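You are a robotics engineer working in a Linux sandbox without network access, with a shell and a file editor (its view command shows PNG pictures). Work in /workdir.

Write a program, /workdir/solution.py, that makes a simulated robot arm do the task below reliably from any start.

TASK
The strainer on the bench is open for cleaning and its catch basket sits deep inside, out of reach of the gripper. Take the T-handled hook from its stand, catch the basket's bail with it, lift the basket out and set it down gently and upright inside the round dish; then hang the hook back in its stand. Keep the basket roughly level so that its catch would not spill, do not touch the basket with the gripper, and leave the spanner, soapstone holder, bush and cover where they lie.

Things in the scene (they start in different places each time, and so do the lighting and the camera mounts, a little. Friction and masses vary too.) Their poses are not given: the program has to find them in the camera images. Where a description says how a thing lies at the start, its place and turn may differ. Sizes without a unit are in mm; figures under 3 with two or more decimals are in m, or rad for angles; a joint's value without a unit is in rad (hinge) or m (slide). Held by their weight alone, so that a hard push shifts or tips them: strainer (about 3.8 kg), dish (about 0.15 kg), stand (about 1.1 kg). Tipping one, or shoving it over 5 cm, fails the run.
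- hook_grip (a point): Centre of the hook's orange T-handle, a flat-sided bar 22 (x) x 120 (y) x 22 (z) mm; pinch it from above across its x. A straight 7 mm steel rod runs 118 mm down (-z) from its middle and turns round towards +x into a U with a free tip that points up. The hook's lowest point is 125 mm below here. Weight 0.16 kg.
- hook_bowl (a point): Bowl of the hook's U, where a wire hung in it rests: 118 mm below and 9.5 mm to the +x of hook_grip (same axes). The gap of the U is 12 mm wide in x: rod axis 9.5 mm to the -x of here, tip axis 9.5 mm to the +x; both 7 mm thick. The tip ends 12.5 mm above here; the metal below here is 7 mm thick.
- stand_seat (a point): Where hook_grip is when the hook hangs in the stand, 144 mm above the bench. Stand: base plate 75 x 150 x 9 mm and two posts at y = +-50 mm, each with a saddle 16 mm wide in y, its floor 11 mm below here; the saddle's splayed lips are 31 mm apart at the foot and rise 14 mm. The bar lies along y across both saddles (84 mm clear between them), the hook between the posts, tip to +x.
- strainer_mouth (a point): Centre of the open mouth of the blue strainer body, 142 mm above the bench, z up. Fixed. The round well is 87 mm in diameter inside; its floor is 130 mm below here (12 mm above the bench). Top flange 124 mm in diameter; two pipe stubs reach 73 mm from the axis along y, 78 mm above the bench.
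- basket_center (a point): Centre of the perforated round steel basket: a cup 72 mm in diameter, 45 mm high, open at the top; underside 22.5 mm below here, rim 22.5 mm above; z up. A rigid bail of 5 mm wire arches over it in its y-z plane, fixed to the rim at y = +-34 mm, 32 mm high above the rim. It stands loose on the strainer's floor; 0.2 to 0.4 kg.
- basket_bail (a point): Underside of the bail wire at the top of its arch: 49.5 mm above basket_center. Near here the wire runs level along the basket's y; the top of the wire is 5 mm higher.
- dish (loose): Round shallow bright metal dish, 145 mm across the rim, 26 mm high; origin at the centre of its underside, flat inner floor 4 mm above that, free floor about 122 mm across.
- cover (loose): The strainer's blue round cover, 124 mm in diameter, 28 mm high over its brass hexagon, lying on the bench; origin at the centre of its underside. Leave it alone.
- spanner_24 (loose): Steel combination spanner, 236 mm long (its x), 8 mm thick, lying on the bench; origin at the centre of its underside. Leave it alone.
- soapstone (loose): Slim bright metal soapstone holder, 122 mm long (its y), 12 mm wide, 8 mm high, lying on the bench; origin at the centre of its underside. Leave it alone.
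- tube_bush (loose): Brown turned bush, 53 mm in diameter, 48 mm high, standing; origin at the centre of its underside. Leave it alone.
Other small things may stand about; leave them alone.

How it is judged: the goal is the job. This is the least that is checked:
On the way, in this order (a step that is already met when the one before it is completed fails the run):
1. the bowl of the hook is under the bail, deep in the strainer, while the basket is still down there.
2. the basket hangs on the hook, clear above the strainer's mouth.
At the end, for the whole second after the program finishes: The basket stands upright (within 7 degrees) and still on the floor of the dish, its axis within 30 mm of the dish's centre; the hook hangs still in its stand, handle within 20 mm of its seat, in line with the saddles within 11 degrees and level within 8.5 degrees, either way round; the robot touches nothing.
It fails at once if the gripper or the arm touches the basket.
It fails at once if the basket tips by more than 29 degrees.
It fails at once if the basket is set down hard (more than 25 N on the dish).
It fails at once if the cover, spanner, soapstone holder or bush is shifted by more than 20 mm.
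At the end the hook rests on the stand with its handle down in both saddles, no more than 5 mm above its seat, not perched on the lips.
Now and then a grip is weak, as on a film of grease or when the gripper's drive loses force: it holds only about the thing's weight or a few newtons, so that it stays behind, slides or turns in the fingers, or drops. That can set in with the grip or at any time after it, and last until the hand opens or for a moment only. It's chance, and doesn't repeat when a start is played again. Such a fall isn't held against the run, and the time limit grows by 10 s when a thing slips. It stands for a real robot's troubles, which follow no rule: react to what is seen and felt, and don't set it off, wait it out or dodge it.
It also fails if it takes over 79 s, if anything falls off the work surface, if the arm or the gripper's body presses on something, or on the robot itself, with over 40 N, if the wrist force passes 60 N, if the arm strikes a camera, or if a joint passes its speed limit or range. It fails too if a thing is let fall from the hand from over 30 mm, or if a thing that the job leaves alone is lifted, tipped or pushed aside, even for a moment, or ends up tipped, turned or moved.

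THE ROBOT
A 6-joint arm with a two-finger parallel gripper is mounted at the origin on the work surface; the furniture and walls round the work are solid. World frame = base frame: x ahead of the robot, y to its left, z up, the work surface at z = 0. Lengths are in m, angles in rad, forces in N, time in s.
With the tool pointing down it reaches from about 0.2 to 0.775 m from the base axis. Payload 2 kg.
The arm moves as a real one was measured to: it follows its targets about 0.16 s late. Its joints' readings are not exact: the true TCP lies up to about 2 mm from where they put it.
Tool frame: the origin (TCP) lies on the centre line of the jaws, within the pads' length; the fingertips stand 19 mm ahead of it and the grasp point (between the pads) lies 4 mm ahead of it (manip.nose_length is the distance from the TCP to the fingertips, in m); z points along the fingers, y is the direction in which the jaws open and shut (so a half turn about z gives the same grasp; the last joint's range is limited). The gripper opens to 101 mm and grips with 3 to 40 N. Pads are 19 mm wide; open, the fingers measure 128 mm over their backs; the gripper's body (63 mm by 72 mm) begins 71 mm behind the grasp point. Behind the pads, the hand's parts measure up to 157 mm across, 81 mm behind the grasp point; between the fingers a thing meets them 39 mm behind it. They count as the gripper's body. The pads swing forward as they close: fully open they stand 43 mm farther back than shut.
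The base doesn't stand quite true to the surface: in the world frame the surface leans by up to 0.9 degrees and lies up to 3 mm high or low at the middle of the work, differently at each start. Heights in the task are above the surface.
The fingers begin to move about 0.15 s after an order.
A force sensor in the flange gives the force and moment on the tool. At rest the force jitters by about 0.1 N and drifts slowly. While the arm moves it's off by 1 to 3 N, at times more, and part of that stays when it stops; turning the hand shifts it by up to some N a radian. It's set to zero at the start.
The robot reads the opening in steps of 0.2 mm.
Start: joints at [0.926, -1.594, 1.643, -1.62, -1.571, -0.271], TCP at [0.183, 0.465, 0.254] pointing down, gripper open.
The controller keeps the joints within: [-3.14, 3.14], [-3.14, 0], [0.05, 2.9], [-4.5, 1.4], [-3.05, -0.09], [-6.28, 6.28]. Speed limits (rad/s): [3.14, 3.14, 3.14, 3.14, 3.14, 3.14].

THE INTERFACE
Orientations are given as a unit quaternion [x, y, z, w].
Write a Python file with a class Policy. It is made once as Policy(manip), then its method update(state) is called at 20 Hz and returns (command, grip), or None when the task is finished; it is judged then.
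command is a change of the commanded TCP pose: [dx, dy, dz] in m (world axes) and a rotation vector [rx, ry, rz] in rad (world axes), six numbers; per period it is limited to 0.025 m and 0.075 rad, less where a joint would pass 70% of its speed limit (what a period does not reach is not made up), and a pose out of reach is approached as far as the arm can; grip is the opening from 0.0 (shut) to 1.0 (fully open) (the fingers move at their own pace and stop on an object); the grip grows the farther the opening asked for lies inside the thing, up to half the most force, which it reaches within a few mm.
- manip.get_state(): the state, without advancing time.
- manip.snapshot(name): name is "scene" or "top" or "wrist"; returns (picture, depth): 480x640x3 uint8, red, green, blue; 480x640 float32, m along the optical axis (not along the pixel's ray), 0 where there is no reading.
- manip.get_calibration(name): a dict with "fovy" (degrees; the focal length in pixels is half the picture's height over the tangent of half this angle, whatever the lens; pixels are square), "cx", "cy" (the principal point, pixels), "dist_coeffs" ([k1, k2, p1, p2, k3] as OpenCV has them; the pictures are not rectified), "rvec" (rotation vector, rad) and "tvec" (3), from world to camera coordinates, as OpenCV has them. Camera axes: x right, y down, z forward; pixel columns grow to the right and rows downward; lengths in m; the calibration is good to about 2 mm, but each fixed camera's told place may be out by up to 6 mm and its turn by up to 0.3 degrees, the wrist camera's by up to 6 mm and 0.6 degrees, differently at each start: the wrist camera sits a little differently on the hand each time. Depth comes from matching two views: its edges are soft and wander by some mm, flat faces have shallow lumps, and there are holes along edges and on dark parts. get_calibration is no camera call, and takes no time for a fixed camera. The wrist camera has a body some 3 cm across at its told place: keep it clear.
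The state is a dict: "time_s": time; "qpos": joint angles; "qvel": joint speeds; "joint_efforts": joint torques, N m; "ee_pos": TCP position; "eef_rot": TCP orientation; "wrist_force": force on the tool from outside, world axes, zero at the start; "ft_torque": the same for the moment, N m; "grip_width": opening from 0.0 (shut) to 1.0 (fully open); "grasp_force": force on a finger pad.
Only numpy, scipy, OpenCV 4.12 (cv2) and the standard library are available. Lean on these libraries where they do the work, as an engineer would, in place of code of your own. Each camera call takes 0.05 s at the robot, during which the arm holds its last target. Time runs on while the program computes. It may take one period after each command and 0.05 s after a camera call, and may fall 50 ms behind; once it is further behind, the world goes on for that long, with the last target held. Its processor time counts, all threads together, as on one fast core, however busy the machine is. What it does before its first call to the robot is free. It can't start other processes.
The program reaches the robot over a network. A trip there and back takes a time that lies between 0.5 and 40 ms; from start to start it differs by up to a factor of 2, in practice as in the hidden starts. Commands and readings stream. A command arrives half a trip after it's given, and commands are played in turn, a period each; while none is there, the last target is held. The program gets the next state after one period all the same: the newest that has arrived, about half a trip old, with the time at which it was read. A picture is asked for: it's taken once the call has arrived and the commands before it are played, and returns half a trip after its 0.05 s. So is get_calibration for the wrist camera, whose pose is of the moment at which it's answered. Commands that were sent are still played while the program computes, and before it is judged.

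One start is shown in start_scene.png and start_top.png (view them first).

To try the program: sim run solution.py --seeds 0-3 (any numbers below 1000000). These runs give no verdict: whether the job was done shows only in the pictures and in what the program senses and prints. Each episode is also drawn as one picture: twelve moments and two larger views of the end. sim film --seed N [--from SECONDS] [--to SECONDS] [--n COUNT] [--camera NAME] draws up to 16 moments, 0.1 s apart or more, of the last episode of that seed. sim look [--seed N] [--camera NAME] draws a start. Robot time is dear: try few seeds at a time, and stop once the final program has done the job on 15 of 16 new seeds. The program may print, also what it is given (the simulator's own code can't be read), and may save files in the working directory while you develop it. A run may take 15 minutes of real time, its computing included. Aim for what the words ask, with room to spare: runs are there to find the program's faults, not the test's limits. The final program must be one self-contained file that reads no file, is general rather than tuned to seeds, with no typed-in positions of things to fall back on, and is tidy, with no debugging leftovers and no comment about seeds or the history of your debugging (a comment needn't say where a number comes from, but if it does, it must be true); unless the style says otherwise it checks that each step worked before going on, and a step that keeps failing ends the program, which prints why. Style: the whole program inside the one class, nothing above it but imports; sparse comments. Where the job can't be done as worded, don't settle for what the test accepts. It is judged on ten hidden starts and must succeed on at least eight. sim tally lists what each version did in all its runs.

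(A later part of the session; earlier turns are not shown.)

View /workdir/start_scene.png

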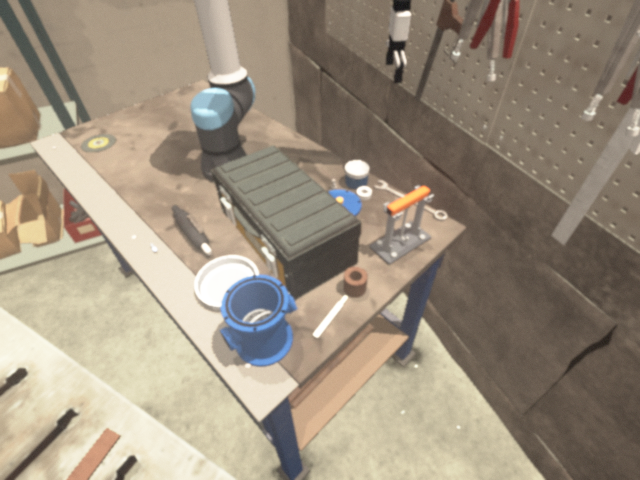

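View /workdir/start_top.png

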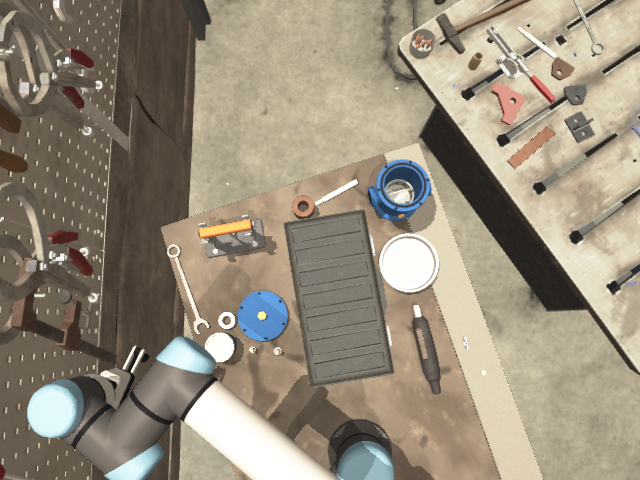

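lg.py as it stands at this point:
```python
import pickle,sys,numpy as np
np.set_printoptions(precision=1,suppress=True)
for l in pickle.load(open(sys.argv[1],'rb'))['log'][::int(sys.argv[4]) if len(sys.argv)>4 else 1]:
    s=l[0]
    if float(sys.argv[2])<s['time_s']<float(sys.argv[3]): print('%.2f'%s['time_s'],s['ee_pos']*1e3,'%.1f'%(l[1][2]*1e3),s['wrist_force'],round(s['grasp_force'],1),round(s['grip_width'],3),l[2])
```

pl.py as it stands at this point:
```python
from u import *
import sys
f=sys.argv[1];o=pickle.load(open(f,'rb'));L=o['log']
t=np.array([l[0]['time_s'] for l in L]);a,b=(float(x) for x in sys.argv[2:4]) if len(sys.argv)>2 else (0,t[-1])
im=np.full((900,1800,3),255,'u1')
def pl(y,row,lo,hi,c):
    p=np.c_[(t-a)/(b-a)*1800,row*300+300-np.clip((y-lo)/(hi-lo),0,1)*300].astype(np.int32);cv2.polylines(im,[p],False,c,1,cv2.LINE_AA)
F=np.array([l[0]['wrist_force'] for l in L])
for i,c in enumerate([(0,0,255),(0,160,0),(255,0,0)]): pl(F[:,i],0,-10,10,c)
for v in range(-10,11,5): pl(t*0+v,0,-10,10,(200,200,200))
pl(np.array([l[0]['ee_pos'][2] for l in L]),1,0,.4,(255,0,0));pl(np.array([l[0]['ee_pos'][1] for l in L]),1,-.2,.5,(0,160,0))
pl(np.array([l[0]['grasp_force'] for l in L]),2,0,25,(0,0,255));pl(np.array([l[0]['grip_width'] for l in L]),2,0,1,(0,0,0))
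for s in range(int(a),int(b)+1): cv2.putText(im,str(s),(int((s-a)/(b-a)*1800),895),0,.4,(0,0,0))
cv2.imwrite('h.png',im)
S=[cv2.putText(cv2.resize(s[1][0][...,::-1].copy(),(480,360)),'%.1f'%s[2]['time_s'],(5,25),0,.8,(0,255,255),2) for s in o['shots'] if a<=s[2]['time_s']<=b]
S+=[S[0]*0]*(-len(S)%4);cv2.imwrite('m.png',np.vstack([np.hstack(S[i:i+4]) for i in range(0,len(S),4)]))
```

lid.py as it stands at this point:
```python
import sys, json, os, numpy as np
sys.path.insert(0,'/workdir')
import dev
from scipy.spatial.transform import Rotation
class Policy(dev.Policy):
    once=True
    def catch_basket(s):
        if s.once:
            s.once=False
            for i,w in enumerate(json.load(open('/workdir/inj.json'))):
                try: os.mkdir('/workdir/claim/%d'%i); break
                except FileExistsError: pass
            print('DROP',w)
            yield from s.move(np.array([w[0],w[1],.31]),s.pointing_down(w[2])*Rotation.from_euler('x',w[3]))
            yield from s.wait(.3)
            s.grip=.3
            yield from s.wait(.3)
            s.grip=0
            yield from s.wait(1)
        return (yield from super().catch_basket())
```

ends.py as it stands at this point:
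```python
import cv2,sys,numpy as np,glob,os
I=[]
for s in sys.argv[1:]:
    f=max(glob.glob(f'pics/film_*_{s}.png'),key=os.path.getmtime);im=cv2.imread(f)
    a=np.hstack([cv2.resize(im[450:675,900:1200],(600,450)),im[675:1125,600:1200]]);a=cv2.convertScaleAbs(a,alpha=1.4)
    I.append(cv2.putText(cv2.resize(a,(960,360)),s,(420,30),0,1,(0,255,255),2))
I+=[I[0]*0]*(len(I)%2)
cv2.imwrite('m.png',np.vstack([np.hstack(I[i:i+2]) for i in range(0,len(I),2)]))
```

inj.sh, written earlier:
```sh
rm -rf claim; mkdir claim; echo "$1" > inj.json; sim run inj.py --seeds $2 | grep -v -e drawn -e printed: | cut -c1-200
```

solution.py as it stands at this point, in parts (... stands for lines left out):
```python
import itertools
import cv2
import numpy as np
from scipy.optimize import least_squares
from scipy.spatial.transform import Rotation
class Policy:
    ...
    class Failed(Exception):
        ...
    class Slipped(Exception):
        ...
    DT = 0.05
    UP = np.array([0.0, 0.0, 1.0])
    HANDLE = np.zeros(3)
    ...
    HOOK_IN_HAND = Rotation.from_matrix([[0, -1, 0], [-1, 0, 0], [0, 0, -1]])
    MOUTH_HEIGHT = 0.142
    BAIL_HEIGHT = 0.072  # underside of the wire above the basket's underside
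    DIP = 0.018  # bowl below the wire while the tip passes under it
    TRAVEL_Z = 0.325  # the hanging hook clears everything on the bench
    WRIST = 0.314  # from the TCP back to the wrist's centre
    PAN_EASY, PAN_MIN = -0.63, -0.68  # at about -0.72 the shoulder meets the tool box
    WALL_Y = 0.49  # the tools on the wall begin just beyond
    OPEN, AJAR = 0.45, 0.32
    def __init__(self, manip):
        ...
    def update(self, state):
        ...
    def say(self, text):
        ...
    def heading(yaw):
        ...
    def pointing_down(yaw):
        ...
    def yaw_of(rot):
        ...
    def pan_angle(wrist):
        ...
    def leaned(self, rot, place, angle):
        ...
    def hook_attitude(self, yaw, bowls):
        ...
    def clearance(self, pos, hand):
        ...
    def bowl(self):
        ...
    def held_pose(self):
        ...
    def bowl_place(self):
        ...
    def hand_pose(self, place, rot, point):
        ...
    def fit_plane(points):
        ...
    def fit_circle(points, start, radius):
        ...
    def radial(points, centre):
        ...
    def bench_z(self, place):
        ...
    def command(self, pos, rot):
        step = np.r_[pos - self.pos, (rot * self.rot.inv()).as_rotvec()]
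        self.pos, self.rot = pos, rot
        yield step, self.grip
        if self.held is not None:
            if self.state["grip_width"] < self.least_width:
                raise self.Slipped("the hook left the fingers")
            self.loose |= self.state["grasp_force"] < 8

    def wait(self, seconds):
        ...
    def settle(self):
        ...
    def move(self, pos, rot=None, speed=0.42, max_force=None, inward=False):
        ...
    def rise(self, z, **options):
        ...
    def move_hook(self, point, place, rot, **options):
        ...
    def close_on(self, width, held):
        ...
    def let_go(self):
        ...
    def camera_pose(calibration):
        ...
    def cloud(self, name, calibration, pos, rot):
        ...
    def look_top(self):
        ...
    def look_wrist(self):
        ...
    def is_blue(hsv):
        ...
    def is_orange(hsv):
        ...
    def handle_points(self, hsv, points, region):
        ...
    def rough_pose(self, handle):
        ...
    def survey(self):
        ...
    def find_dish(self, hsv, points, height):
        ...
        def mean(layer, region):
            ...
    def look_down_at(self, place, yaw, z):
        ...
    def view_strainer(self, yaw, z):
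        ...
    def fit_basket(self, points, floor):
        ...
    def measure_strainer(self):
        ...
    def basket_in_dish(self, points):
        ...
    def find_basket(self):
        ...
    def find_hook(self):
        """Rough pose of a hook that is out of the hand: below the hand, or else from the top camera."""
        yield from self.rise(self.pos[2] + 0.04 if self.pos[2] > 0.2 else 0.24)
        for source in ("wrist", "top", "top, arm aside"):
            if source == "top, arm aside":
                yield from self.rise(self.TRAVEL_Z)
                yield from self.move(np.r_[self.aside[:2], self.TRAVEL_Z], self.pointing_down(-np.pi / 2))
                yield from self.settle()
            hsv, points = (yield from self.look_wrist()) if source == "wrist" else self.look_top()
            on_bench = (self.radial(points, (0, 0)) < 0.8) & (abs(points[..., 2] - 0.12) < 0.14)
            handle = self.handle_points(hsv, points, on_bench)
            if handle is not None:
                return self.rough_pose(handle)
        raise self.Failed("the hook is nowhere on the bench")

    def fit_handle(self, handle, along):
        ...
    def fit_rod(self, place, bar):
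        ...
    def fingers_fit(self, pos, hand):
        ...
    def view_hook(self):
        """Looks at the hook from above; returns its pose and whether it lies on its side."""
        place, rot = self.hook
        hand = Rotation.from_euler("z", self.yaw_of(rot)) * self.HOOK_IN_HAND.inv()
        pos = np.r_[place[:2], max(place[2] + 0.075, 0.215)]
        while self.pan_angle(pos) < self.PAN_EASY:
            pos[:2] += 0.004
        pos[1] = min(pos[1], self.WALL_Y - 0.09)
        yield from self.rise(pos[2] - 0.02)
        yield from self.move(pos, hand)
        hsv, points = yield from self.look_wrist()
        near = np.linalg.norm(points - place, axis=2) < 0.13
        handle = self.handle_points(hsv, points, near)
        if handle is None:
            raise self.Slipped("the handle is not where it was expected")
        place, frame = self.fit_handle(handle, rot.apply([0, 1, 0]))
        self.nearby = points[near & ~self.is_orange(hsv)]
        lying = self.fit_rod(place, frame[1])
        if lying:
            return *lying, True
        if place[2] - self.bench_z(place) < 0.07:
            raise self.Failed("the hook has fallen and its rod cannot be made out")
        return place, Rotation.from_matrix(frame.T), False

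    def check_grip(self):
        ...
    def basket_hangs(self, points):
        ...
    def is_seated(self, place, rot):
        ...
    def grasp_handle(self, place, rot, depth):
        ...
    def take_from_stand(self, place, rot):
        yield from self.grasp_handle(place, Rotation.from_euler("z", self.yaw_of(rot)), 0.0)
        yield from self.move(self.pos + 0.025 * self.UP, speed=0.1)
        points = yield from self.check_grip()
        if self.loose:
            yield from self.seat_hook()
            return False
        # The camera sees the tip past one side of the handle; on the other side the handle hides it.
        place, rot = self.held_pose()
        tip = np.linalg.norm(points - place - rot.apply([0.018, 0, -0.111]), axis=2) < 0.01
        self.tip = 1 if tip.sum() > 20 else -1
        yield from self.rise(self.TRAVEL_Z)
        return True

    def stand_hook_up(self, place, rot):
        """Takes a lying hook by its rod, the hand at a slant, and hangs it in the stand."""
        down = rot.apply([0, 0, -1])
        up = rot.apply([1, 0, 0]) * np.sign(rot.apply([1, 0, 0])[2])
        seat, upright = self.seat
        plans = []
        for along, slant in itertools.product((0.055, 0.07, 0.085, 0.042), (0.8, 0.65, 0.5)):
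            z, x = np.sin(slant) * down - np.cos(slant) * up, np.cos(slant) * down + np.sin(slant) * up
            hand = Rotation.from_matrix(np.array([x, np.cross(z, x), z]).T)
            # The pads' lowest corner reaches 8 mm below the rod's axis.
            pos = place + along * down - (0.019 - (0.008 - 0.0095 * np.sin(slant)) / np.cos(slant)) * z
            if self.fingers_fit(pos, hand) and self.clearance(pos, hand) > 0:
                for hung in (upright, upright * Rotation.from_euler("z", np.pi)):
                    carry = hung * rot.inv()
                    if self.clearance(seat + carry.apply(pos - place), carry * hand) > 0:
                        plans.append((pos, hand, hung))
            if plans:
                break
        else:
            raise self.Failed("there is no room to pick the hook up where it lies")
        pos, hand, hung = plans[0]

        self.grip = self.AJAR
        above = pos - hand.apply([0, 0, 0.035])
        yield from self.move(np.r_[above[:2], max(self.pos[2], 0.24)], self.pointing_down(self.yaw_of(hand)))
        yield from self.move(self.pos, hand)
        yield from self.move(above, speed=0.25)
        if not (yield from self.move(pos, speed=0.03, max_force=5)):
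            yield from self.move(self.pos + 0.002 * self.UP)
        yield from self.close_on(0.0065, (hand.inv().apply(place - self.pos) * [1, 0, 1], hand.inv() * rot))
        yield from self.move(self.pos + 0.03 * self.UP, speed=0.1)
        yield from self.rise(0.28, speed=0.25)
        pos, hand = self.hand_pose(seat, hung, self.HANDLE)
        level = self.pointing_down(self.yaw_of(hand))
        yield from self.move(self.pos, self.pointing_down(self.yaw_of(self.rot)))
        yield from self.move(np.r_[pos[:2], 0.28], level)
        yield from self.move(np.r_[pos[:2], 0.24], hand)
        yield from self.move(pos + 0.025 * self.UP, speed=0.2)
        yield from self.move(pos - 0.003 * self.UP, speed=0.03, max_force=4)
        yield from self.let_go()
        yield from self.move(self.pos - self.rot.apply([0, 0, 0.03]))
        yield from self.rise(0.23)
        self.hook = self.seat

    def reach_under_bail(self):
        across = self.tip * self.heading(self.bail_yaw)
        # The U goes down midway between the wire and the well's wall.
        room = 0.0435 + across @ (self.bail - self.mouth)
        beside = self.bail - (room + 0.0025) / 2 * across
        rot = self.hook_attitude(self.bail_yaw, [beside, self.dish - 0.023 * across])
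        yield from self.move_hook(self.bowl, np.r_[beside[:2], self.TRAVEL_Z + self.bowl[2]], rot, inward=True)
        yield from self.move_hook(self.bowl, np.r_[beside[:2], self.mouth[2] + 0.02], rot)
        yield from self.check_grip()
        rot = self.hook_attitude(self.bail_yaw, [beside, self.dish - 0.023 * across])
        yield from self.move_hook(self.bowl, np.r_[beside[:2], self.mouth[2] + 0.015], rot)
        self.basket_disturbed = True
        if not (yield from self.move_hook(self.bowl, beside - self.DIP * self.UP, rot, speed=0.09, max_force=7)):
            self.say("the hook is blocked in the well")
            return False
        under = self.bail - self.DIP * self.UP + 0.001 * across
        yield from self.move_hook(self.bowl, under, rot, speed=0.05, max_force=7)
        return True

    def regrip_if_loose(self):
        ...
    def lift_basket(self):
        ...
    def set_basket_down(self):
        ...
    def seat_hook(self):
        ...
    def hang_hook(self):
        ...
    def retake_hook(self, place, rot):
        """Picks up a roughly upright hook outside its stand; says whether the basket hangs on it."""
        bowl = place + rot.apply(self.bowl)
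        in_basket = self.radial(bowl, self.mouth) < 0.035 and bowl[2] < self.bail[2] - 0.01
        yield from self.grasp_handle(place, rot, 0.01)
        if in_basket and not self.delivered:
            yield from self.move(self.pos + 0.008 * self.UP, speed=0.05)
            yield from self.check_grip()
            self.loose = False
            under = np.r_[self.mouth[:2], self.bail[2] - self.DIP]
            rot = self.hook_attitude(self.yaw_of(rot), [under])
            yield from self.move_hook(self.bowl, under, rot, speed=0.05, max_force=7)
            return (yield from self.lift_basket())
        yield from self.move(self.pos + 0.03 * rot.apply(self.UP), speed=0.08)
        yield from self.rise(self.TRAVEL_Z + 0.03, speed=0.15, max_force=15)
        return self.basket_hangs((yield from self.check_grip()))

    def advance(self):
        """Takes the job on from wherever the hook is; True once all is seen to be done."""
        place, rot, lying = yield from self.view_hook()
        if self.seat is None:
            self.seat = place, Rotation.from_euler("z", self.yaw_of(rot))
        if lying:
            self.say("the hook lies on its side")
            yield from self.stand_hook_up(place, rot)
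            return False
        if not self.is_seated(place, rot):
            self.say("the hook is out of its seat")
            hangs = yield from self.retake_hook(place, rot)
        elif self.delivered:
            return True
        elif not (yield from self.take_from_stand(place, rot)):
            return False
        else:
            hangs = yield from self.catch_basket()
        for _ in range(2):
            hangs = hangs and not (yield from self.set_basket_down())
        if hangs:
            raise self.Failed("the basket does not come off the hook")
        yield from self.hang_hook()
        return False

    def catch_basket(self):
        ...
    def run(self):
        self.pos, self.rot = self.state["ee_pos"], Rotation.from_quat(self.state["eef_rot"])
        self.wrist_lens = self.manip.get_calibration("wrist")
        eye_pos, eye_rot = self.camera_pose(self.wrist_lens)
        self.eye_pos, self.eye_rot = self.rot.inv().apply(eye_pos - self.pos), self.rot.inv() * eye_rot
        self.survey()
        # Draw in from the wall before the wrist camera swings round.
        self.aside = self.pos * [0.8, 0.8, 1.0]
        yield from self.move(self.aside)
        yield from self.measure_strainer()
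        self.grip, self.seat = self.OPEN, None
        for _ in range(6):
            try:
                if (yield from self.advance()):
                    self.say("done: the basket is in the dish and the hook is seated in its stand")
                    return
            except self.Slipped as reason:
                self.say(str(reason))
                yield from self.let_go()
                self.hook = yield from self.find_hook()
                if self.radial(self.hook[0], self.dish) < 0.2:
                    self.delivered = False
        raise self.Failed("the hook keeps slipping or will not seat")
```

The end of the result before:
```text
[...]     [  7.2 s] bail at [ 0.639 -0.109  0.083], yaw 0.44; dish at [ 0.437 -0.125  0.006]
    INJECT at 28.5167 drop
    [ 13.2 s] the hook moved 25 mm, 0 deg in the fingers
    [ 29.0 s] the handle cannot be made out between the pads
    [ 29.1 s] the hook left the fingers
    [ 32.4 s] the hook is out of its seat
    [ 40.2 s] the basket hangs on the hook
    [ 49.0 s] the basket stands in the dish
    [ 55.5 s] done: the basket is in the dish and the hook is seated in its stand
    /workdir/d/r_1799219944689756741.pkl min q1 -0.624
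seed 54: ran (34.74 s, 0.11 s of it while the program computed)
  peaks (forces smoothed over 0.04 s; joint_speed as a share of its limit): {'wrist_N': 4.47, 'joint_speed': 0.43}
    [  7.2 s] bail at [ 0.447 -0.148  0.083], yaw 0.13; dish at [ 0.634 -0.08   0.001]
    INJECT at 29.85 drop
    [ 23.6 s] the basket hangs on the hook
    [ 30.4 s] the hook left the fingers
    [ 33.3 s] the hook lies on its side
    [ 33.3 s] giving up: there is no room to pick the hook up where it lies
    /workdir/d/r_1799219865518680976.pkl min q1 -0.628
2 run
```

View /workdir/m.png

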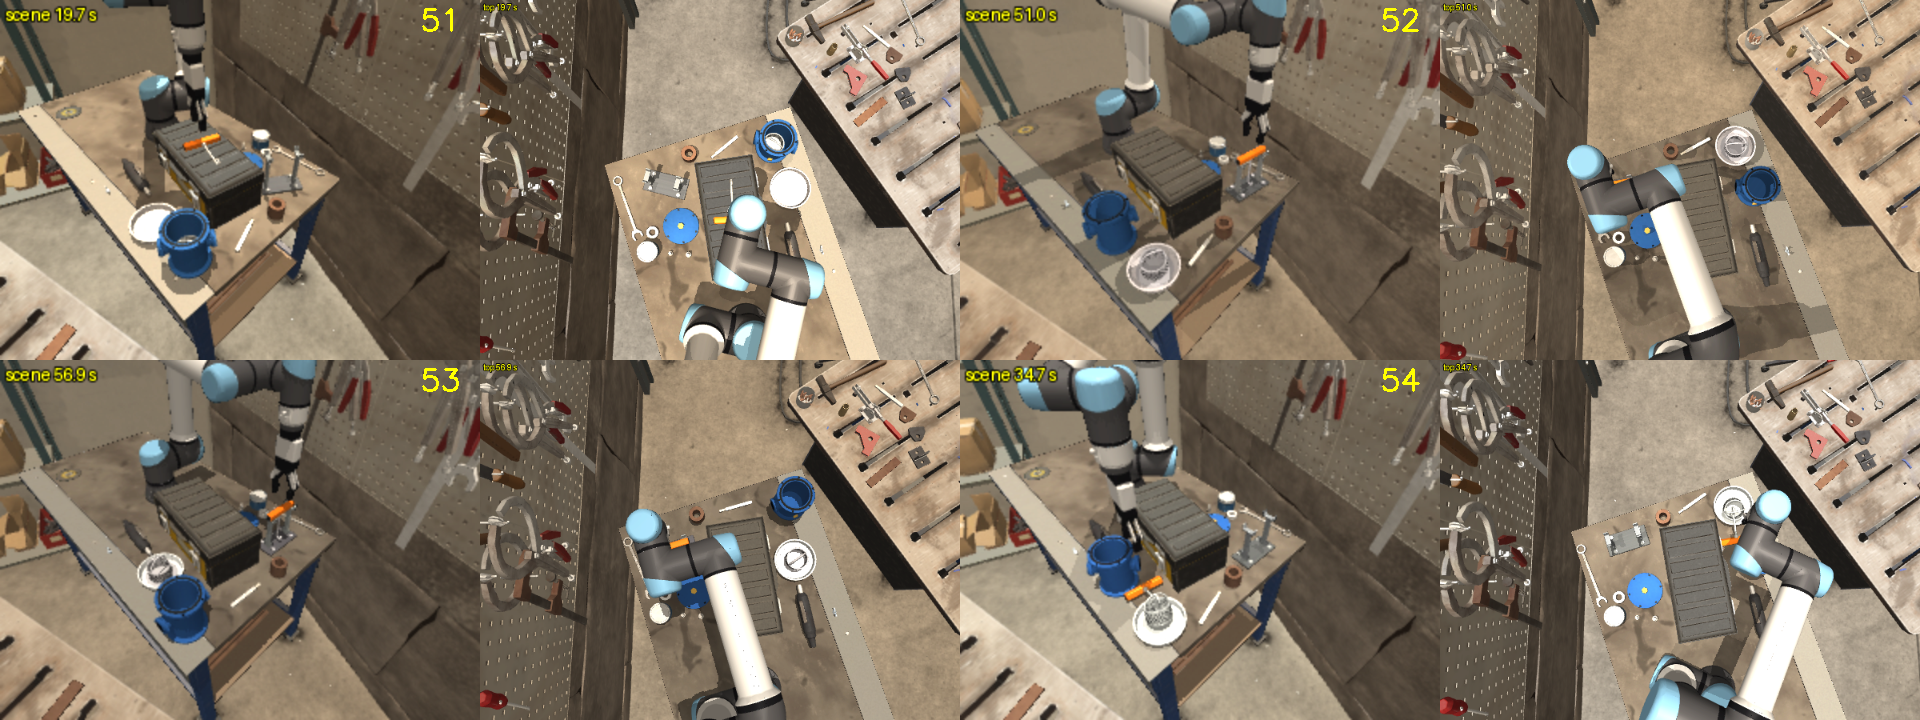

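```bash
cd /workdir; python3 lg.py d/r_1799219944689756741.pkl 12 15.5 2;  python3 lg.py d/r_1799219708064552528.pkl 34.5 38.5 2; python3 pl.py d/r_1799219865518680976.pkl 30 45; cp m.png m1.png; python3 pl.py d/r_1799219590691567167.pkl 15 45;  python3 -c "
import cv2,numpy as np
cv2.imwrite('m.png',cv2.resize(np.vstack([cv2.imread(f)[:,:960] for f in ('m1.png','m.png')]),None,fx=1.6,fy=1.6))"
```

View /workdir/m.png

```text
12.07 [463.9 290.7 143. ] 143.0 [ 5.  -3.5  0.7] 0.0 0.39 0.0
12.17 [463.9 290.7 143. ] 143.0 [ 4.9 -3.8  0.8] 0.0 0.264 0.0
12.27 [464.1 290.8 143.2] 143.0 [ 5.  -3.8  2.8] 18.3 0.213 0.0
12.37 [464.1 290.8 143.2] 143.0 [ 4.9 -3.8  2.8] 18.4 0.213 0.0
12.47 [464.  290.7 143.1] 146.7 [ 5.4 -3.8  1. ] 4.6 0.218 0.0
12.57 [463.9 290.7 143.2] 155.5 [ 5.2 -3.6  0.1] 3.4 0.218 0.0
12.67 [463.9 290.7 146. ] 164.3 [ 5.  -3.3 -0.7] 3.0 0.218 0.0
12.77 [463.9 290.7 152.6] 168.0 [ 4.7 -3.7 -0.2] 3.0 0.218 0.0
12.87 [464.  290.7 160.4] 168.0 [ 3.4 -2.9  1.1] 3.0 0.218 0.0
12.97 [464.1 290.8 165.5] 168.0 [ 4.9 -3.6  0.6] 3.0 0.218 0.0
13.07 [464.1 290.8 167.3] 168.0 [ 4.9 -3.6  0.1] 3.0 0.215 0.0
13.17 [464.  290.7 167.8] 169.2 [ 4.9 -3.7  0. ] 3.0 0.215 0.0
13.37 [464.  290.8 168. ] 172.8 [ 4.9 -3.8 -0.2] 3.0 0.215 0.0
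13.47 [463.9 290.8 169.1] 172.8 [ 4.7 -3.8 -0.3] 3.0 0.215 0.0
13.57 [463.8 291.1 171.4] 172.8 [ 4.2 -3.8 -0.3] 3.0 0.215 0.0
13.67 [463.8 291.2 172.4] 172.4 [ 4.6 -3.3 -0.6] 3.0 0.213 0.0
13.77 [463.8 291.2 172.7] 171.3 [ 4.4 -3.4 -0.5] 3.0 0.213 0.0
13.87 [463.8 291.3 172.4] 169.9 [ 4.4 -3.5  0.2] 3.8 0.213 0.0
13.97 [463.8 291.3 171.7] 168.8 [ 4.2 -3.7 -0.1] 3.3 0.215 0.0
14.07 [463.8 291.2 170.5] 168.3 [ 3.9 -3.5  0.4] 3.3 0.215 0.0
14.17 [463.8 291.3 169.4] 168.3 [ 5.  -3.6  0.1] 3.3 0.215 0.0
14.27 [463.8 291.3 168.7] 168.3 [ 4.6 -3.9  0.5] 3.3 0.215 0.0
14.37 [463.8 291.3 168.5] 168.3 [ 4.6 -4.1  0.1] 3.3 0.215 0.32
14.47 [463.8 291.3 168.4] 168.3 [ 4.3 -4.   0.2] 3.3 0.215 0.32
14.57 [463.8 291.3 168.3] 168.3 [ 4.2 -3.8  0. ] 0.0 0.276 0.32
14.67 [463.8 291.2 168.4] 168.3 [ 4.1 -3.8  0.1] 0.0 0.32 0.32
14.77 [463.8 291.2 168.3] 168.3 [ 4.4 -3.5 -0.3] 0.0 0.32 0.32
14.87 [463.8 291.2 168.3] 174.2 [ 4.3 -3.6 -0.1] 0.0 0.32 0.32
14.97 [463.7 291.2 168.7] 189.0 [ 4.7 -3.7 -0.1] 0.0 0.32 0.32
15.07 [463.6 291.2 173.1] 205.8 [ 4.6 -4.2 -0.2] 0.0 0.32 0.32
15.17 [463.8 291.2 184.3] 216.8 [ 5.7 -3.9  0.3] 0.0 0.32 0.32
15.27 [464.  291.3 199. ] 218.2 [ 4.7 -3.6  1.8] 0.0 0.32 0.45
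15.37 [464.1 291.3 210.8] 218.0 [ 4.5 -3.9  0.7] 0.0 0.32 0.45
15.47 [464.1 291.1 216. ] 218.0 [ 4.8 -4.3  0.5] 0.0 0.324 0.45
34.54 [ 464.9 -148.6  364.7] 365.5 [ 1.9  1.  -5. ] 18.7 0.211 0.0
34.64 [ 464.9 -148.6  365. ] 365.5 [ 1.5  1.1 -5. ] 18.7 0.211 0.0
34.83 [ 464.9 -148.6  365.1] 365.5 [ 1.6  1.3 -5.3] 18.7 0.211 0.0
34.93 [ 465.  -148.5  365.1] 365.5 [ 1.4  1.3 -5.1] 18.7 0.211 0.0
35.03 [ 466.2 -148.1  365.1] 365.5 [ 0.9  1.  -5.2] 18.7 0.211 0.0
35.13 [ 469.8 -146.7  365.1] 365.5 [ 0.3  0.8 -4.5] 18.7 0.211 0.0
35.23 [ 476.1 -144.1  365.2] 365.5 [ 0.3  0.3 -5.1] 18.7 0.211 0.0
35.33 [ 484.9 -140.6  365.2] 365.5 [ 0.1  0.5 -5.1] 18.7 0.211 0.0
35.43 [ 496.1 -136.1  365.2] 365.5 [ 0.1  1.2 -4.1] 18.7 0.211 0.0
35.53 [ 509.1 -130.9  365.2] 365.5 [ 0.6 -0.5 -5. ] 18.7 0.211 0.0
35.63 [ 523.4 -125.2  365.2] 365.5 [ 1.4  1.2 -5.5] 18.7 0.211 0.0
35.73 [ 538.4 -119.1  365.2] 365.5 [ 0.7  1.4 -4.4] 18.7 0.211 0.0
35.83 [ 553.6 -113.   365.2] 365.5 [ 0.2  0.  -3.8] 18.7 0.211 0.0
35.93 [ 568.2 -107.   365.2] 365.5 [ 1.7  1.1 -5. ] 18.7 0.211 0.0
36.03 [ 581.7 -101.5  365.1] 365.5 [ 1.6  0.5 -4.9] 18.7 0.211 0.0
36.13 [593.5 -96.7 365. ] 365.5 [ 3.1  0.9 -5.3] 18.7 0.211 0.0
36.23 [603.2 -92.7 365. ] 365.5 [ 1.1  0.6 -5.4] 18.7 0.211 0.0
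36.33 [610.3 -89.7 364.9] 365.0 [ 1.4  1.3 -5.5] 18.7 0.211 0.0
36.43 [614.6 -88.  364.9] 361.2 [ 1.6  0.7 -4.8] 18.7 0.211 0.0
36.53 [616.4 -87.2 364.3] 353.9 [ 1.6  1.3 -5. ] 18.7 0.211 0.0
36.63 [617.  -87.  361.5] 343.4 [ 1.   0.8 -4.1] 18.8 0.211 0.0
36.73 [617.2 -87.  355.7] 330.3 [ 1.9  1.4 -4.3] 18.8 0.211 0.0
36.83 [617.2 -87.  346.6] 315.2 [ 0.8  0.7 -3.9] 18.8 0.211 0.0
36.93 [617.3 -87.  334.7] 299.1 [ 1.5  0.1 -4.1] 18.8 0.211 0.0
37.03 [617.3 -87.  320.7] 282.8 [ 2.2 -0.  -4.4] 18.7 0.211 0.0
37.13 [617.3 -87.  305.2] 267.1 [ 0.8 -0.1 -4.9] 18.7 0.211 0.0
37.23 [617.3 -87.  289.2] 252.9 [ 0.   2.7 -3.2] 18.7 0.211 0.0
37.33 [617.2 -87.  273.4] 241.0 [ 2.   1.  -5.7] 18.7 0.211 0.0
37.43 [617.2 -87.  258.8] 232.0 [ 1.2  0.4 -4.8] 18.7 0.211 0.0
37.53 [617.1 -86.9 246.1] 226.4 [ 1.5  1.7 -4.7] 18.7 0.211 0.0
37.63 [617.1 -86.9 236. ] 224.5 [ 2.8  0.7 -2.4] 18.9 0.211 0.0
37.73 [616.9 -86.9 229. ] 224.5 [ 0.9  1.  -5.4] 29.1 0.203 0.0
37.83 [617.  -86.9 225.6] 224.5 [ 1.1  0.6 -4.7] 29.1 0.203 0.0
37.93 [617.  -86.9 224.4] 224.5 [ 1.7  0.7 -4.3] 29.1 0.203 0.0
38.03 [617.  -86.9 224.1] 223.2 [ 1.9  0.9 -4.2] 29.1 0.203 0.0
38.23 [617.  -86.9 224. ] 219.0 [ 1.8  1.  -4.3] 29.1 0.203 0.0
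38.33 [617.1 -87.  222.7] 218.8 [ 1.5  1.4 -4.5] 29.2 0.203 0.0
38.43 [617.  -86.9 220.1] 218.1 [ 1.4  0.8 -5.4] 29.1 0.203 0.0
```

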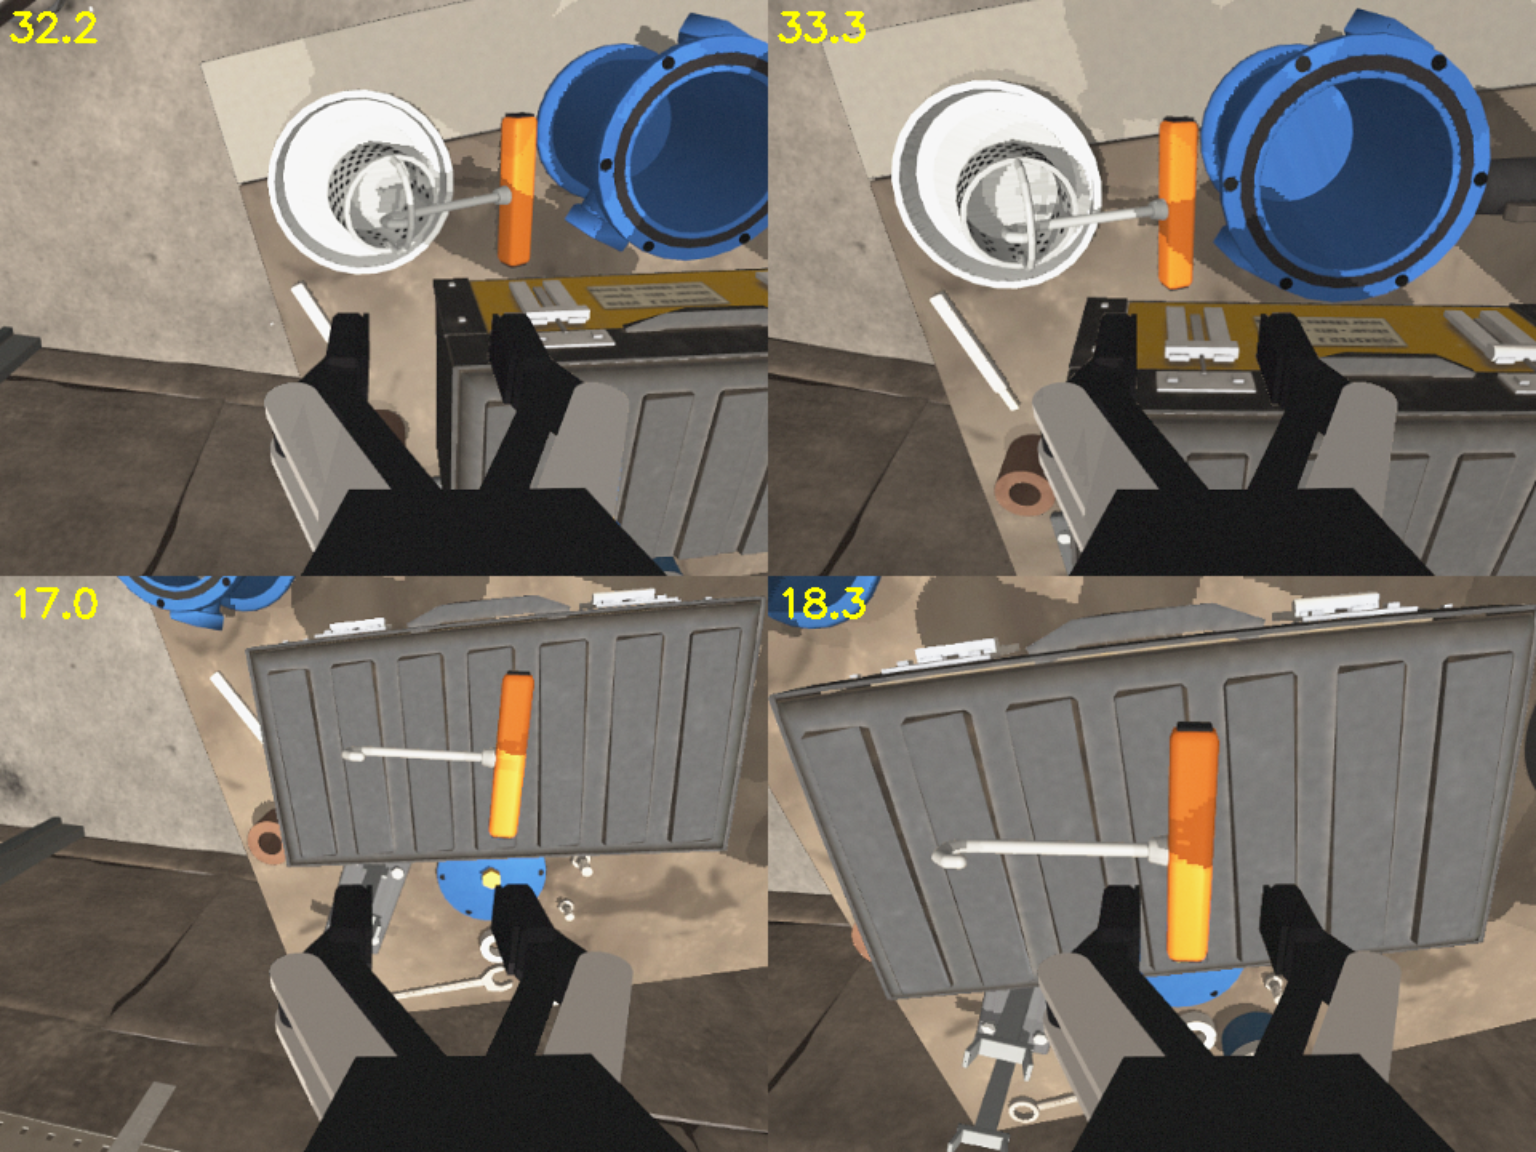

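```bash
cd /workdir; python3 - <<'E'
s=open('solution.py').read()
def between(a,b,new):
    global s
    i=s.index(a); j=s.index(b,i) if b else len(s)
    s=s[:i]+new+s[j:]
def rep(a,b):
    global s
    assert a in s,a
    s=s.replace(a,b)
between('    def stand_hook_up','    def reach_under_bail','''    def rod_grasps(self, place, rot, distances, slants, flips):
        """Hand poses with room to pinch a lying hook's rod, slanting back over the handle."""
        down = rot.apply([0, 0, -1])
        up = rot.apply([1, 0, 0]) * np.sign(rot.apply([1, 0, 0])[2])
        for distance, slant, flip in itertools.product(distances, slants, flips):
            z, x = np.sin(slant) * down - np.cos(slant) * up, flip * (np.cos(slant) * down + np.sin(slant) * up)
            hand = Rotation.from_matrix(np.array([x, np.cross(z, x), z]).T)
            # The pads' lowest corner reaches 8 mm below the rod's axis.
            pos = place + distance * down - (0.019 - (0.008 - 0.0095 * abs(np.sin(slant))) / np.cos(slant)) * z
            if self.fingers_fit(pos, hand) and min(self.clearance(pos, hand), self.clearance(pos - 0.03 * z, hand)) > 0:
                yield pos, hand

    def lift_by_rod(self, place, rot, pos, hand):
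        self.grip = self.AJAR
        above = pos - hand.apply([0, 0, 0.03])
        yield from self.move(np.r_[above[:2], max(self.pos[2], 0.24)], hand)
        yield from self.move(above, speed=0.25)
        if not (yield from self.move(pos, speed=0.03, max_force=5)):
            yield from self.move(self.pos + 0.002 * self.UP)
        yield from self.close_on(0.0065, (hand.inv().apply(place - self.pos) * [1, 0, 1], hand.inv() * rot))
        yield from self.move(self.pos + 0.03 * self.UP, speed=0.1)
        yield from self.rise(0.27, speed=0.25)

    def stand_hook_up(self, place, rot):
        """Hangs a lying hook in the stand, holding its rod at a slant; False if there is no room for that."""
        seat, upright = self.seat
        for pos, hand in self.rod_grasps(place, rot, (0.055, 0.07), (0.8, 0.65, 0.5), (1,)):
            for hung in (upright, upright * Rotation.from_euler("z", np.pi)):
                carry = hung * rot.inv()
                if self.clearance(seat + carry.apply(pos - place), carry * hand) <= 0:
                    continue
                yield from self.lift_by_rod(place, rot, pos, hand)
                pos, hand = self.hand_pose(seat, hung, self.HANDLE)
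                yield from self.move(self.pos, self.pointing_down(self.yaw_of(self.rot)))
                yield from self.move(np.r_[pos[:2], 0.27], self.pointing_down(self.yaw_of(hand)))
                yield from self.move(np.r_[pos[:2], 0.24], hand)
                yield from self.move(pos + 0.025 * self.UP, speed=0.2)
                yield from self.move(pos - 0.002 * self.UP, speed=0.025, max_force=5)
                yield from self.let_go()
                yield from self.move(self.pos - self.rot.apply([0, 0, 0.03]))
                self.hook = self.seat
                return True
        return False

    def lay_hook_on_box(self, place, rot):
        """Moves a lying hook to the tool box's lid, rod towards the base, where there is room to stand it up."""
        grasp = next(self.rod_grasps(place, rot, (0.036, 0.05, 0.065), (0.0, -0.25, 0.25), (1, -1)), None)
        if grasp is None:
            raise self.Failed("there is no room to pick the hook up where it lies")
        yield from self.lift_by_rod(place, rot, *grasp)
        lid = np.median(self.things[self.things[:, 2] - self.bench_z(place) > 0.15], axis=0)
        z, x = self.heading(np.arctan2(lid[1], lid[0])), self.UP * np.sign(rot.apply([1, 0, 0])[2])
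        place, rot = lid + 0.08 * z + 0.011 * self.UP, Rotation.from_matrix(np.array([x, np.cross(z, x), z]).T)
        yield from self.move_hook(self.HANDLE, place + 0.08 * self.UP, rot)
        yield from self.move_hook(self.HANDLE, place + 0.02 * self.UP, rot)
        yield from self.move_hook(self.HANDLE, place + 0.002 * self.UP, rot, speed=0.025, max_force=4)
        yield from self.let_go()
        self.hook = place, Rotation.from_euler("z", np.arctan2(z[1], z[0]))

''')
rep('''            yield from self.stand_hook_up(place, rot)
''','''            if self.basket_disturbed and self.radial(place + rot.apply(self.bowl), self.dish) < 0.05:
                raise self.Failed("the hook has fallen into the basket and cannot be freed without tipping it")
            if not (yield from self.stand_hook_up(place, rot)):
                yield from self.lay_hook_on_box(place, rot)
''')
rep('''        yield from self.rise(self.TRAVEL_Z)
        return True
''','''        yield from self.rise(self.TRAVEL_Z)
        if self.loose:
            yield from self.hang_hook()
            return False
        return True
''')
rep('''            self.loose |= self.state["grasp_force"] < 8
''','''            if self.state["grasp_force"] < 8 and not self.loose:
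                self.say("the grip has gone weak")
                self.loose = True
''')
rep('''        yield from self.grasp_handle(place, rot, 0.01)
''','''        # Pinched less deep unless the fingertips have room below the handle.
        roomy = self.fingers_fit(place - 0.003 * self.UP, rot * self.HOOK_IN_HAND.inv())
        self.grip = self.AJAR if roomy else self.OPEN
        yield from self.grasp_handle(place, rot, 0.0 if roomy else 0.01)
''')
rep("for _ in range(6):\n            try","for _ in range(8):\n            try")
rep('''        yield from self.rise(pos[2] - 0.02)
''','''        yield from self.rise(pos[2] - 0.01)
''')
open('solution.py','w').write(s)
E
sed -i 's/s.wait(.3)\n            s.grip=0/X/; s/s.grip=.3$/s.grip=.5/' lid.py
rm -rf claim; mkdir claim; echo '[[0.40,0.07,-1.5,0.15],[0.30,0.06,-1.3,-0.2]]' > inj.json; sim run lid.py --seeds 55-56 | grep -v -e drawn -e printed: | cut -c1-200;  bash inj.sh '[2.7,8.9]' 57-58; python3 ends.py 55 56 57 58
```

View /workdir/m.png

```text
seed 55: ran (20.55 s, 0.12 s of it while the program computed)
  peaks (forces smoothed over 0.04 s; joint_speed as a share of its limit): {'wrist_N': 3.72, 'joint_speed': 0.43}
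    [  7.2 s] bail at [ 0.447 -0.16   0.086], yaw 0.37; dish at [ 0.62  -0.119  0.004]
    DROP [0.4, 0.07, -1.5, 0.15]
    [ 15.5 s] the grip has gone weak
    [ 16.1 s] the hook left the fingers
    [ 19.1 s] the hook lies on its side
    [ 19.1 s] giving up: there is no room to pick the hook up where it lies
    /workdir/d/r_1799220102323231027.pkl min q1 -0.575
seed 56: ran (21.03 s, 0.19 s of it while the program computed)
  peaks (forces smoothed over 0.04 s; joint_speed as a share of its limit): {'wrist_N': 3.41, 'joint_speed': 0.43}
    [  7.2 s] bail at [ 0.473 -0.153  0.086], yaw 0.48; dish at [ 0.647 -0.097  0.003]
    DROP [0.3, 0.06, -1.3, -0.2]
    [ 16.0 s] the grip has gone weak
    [ 16.6 s] the hook left the fingers
    [ 19.6 s] the hook lies on its side
    [ 19.6 s] giving up: there is no room to pick the hook up where it lies
    /workdir/d/r_1799220113680815052.pkl min q1 -0.546
2 run
seed 57: ran (48.39 s, 0.11 s of it while the program computed)
  peaks (forces smoothed over 0.04 s; joint_speed as a share of its limit): {'wrist_N': 4.62, 'joint_speed': 0.43}
    [  7.1 s] bail at [ 0.453 -0.165  0.083], yaw -0.01; dish at [ 0.614 -0.1    0.005]
    INJECT at 21.0167 drop
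    [ 21.2 s] the grip has gone weak
    [ 21.4 s] the hook left the fingers
    [ 24.3 s] the hook is out of its seat
    [ 31.8 s] the basket hangs on the hook
    [ 40.3 s] the basket stands in the dish
    [ 47.0 s] done: the basket is in the dish and the hook is seated in its stand
    /workdir/d/r_1799220292646113643.pkl min q1 -0.655
seed 58: ran (21.25 s, 0.12 s of it while the program computed)
  peaks (forces smoothed over 0.04 s; joint_speed as a share of its limit): {'wrist_N': 3.85, 'joint_speed': 0.43}
    [  7.1 s] bail at [ 0.635 -0.102  0.079], yaw 0.23; dish at [ 0.469 -0.134  0.001]
    INJECT at 14.791699999999999 drop
    [ 15.0 s] the grip has gone weak
    [ 15.4 s] the hook left the fingers
    [ 19.9 s] giving up: the hook is nowhere on the bench
    /workdir/d/r_1799220211107412707.pkl min q1 -0.384
2 run
```

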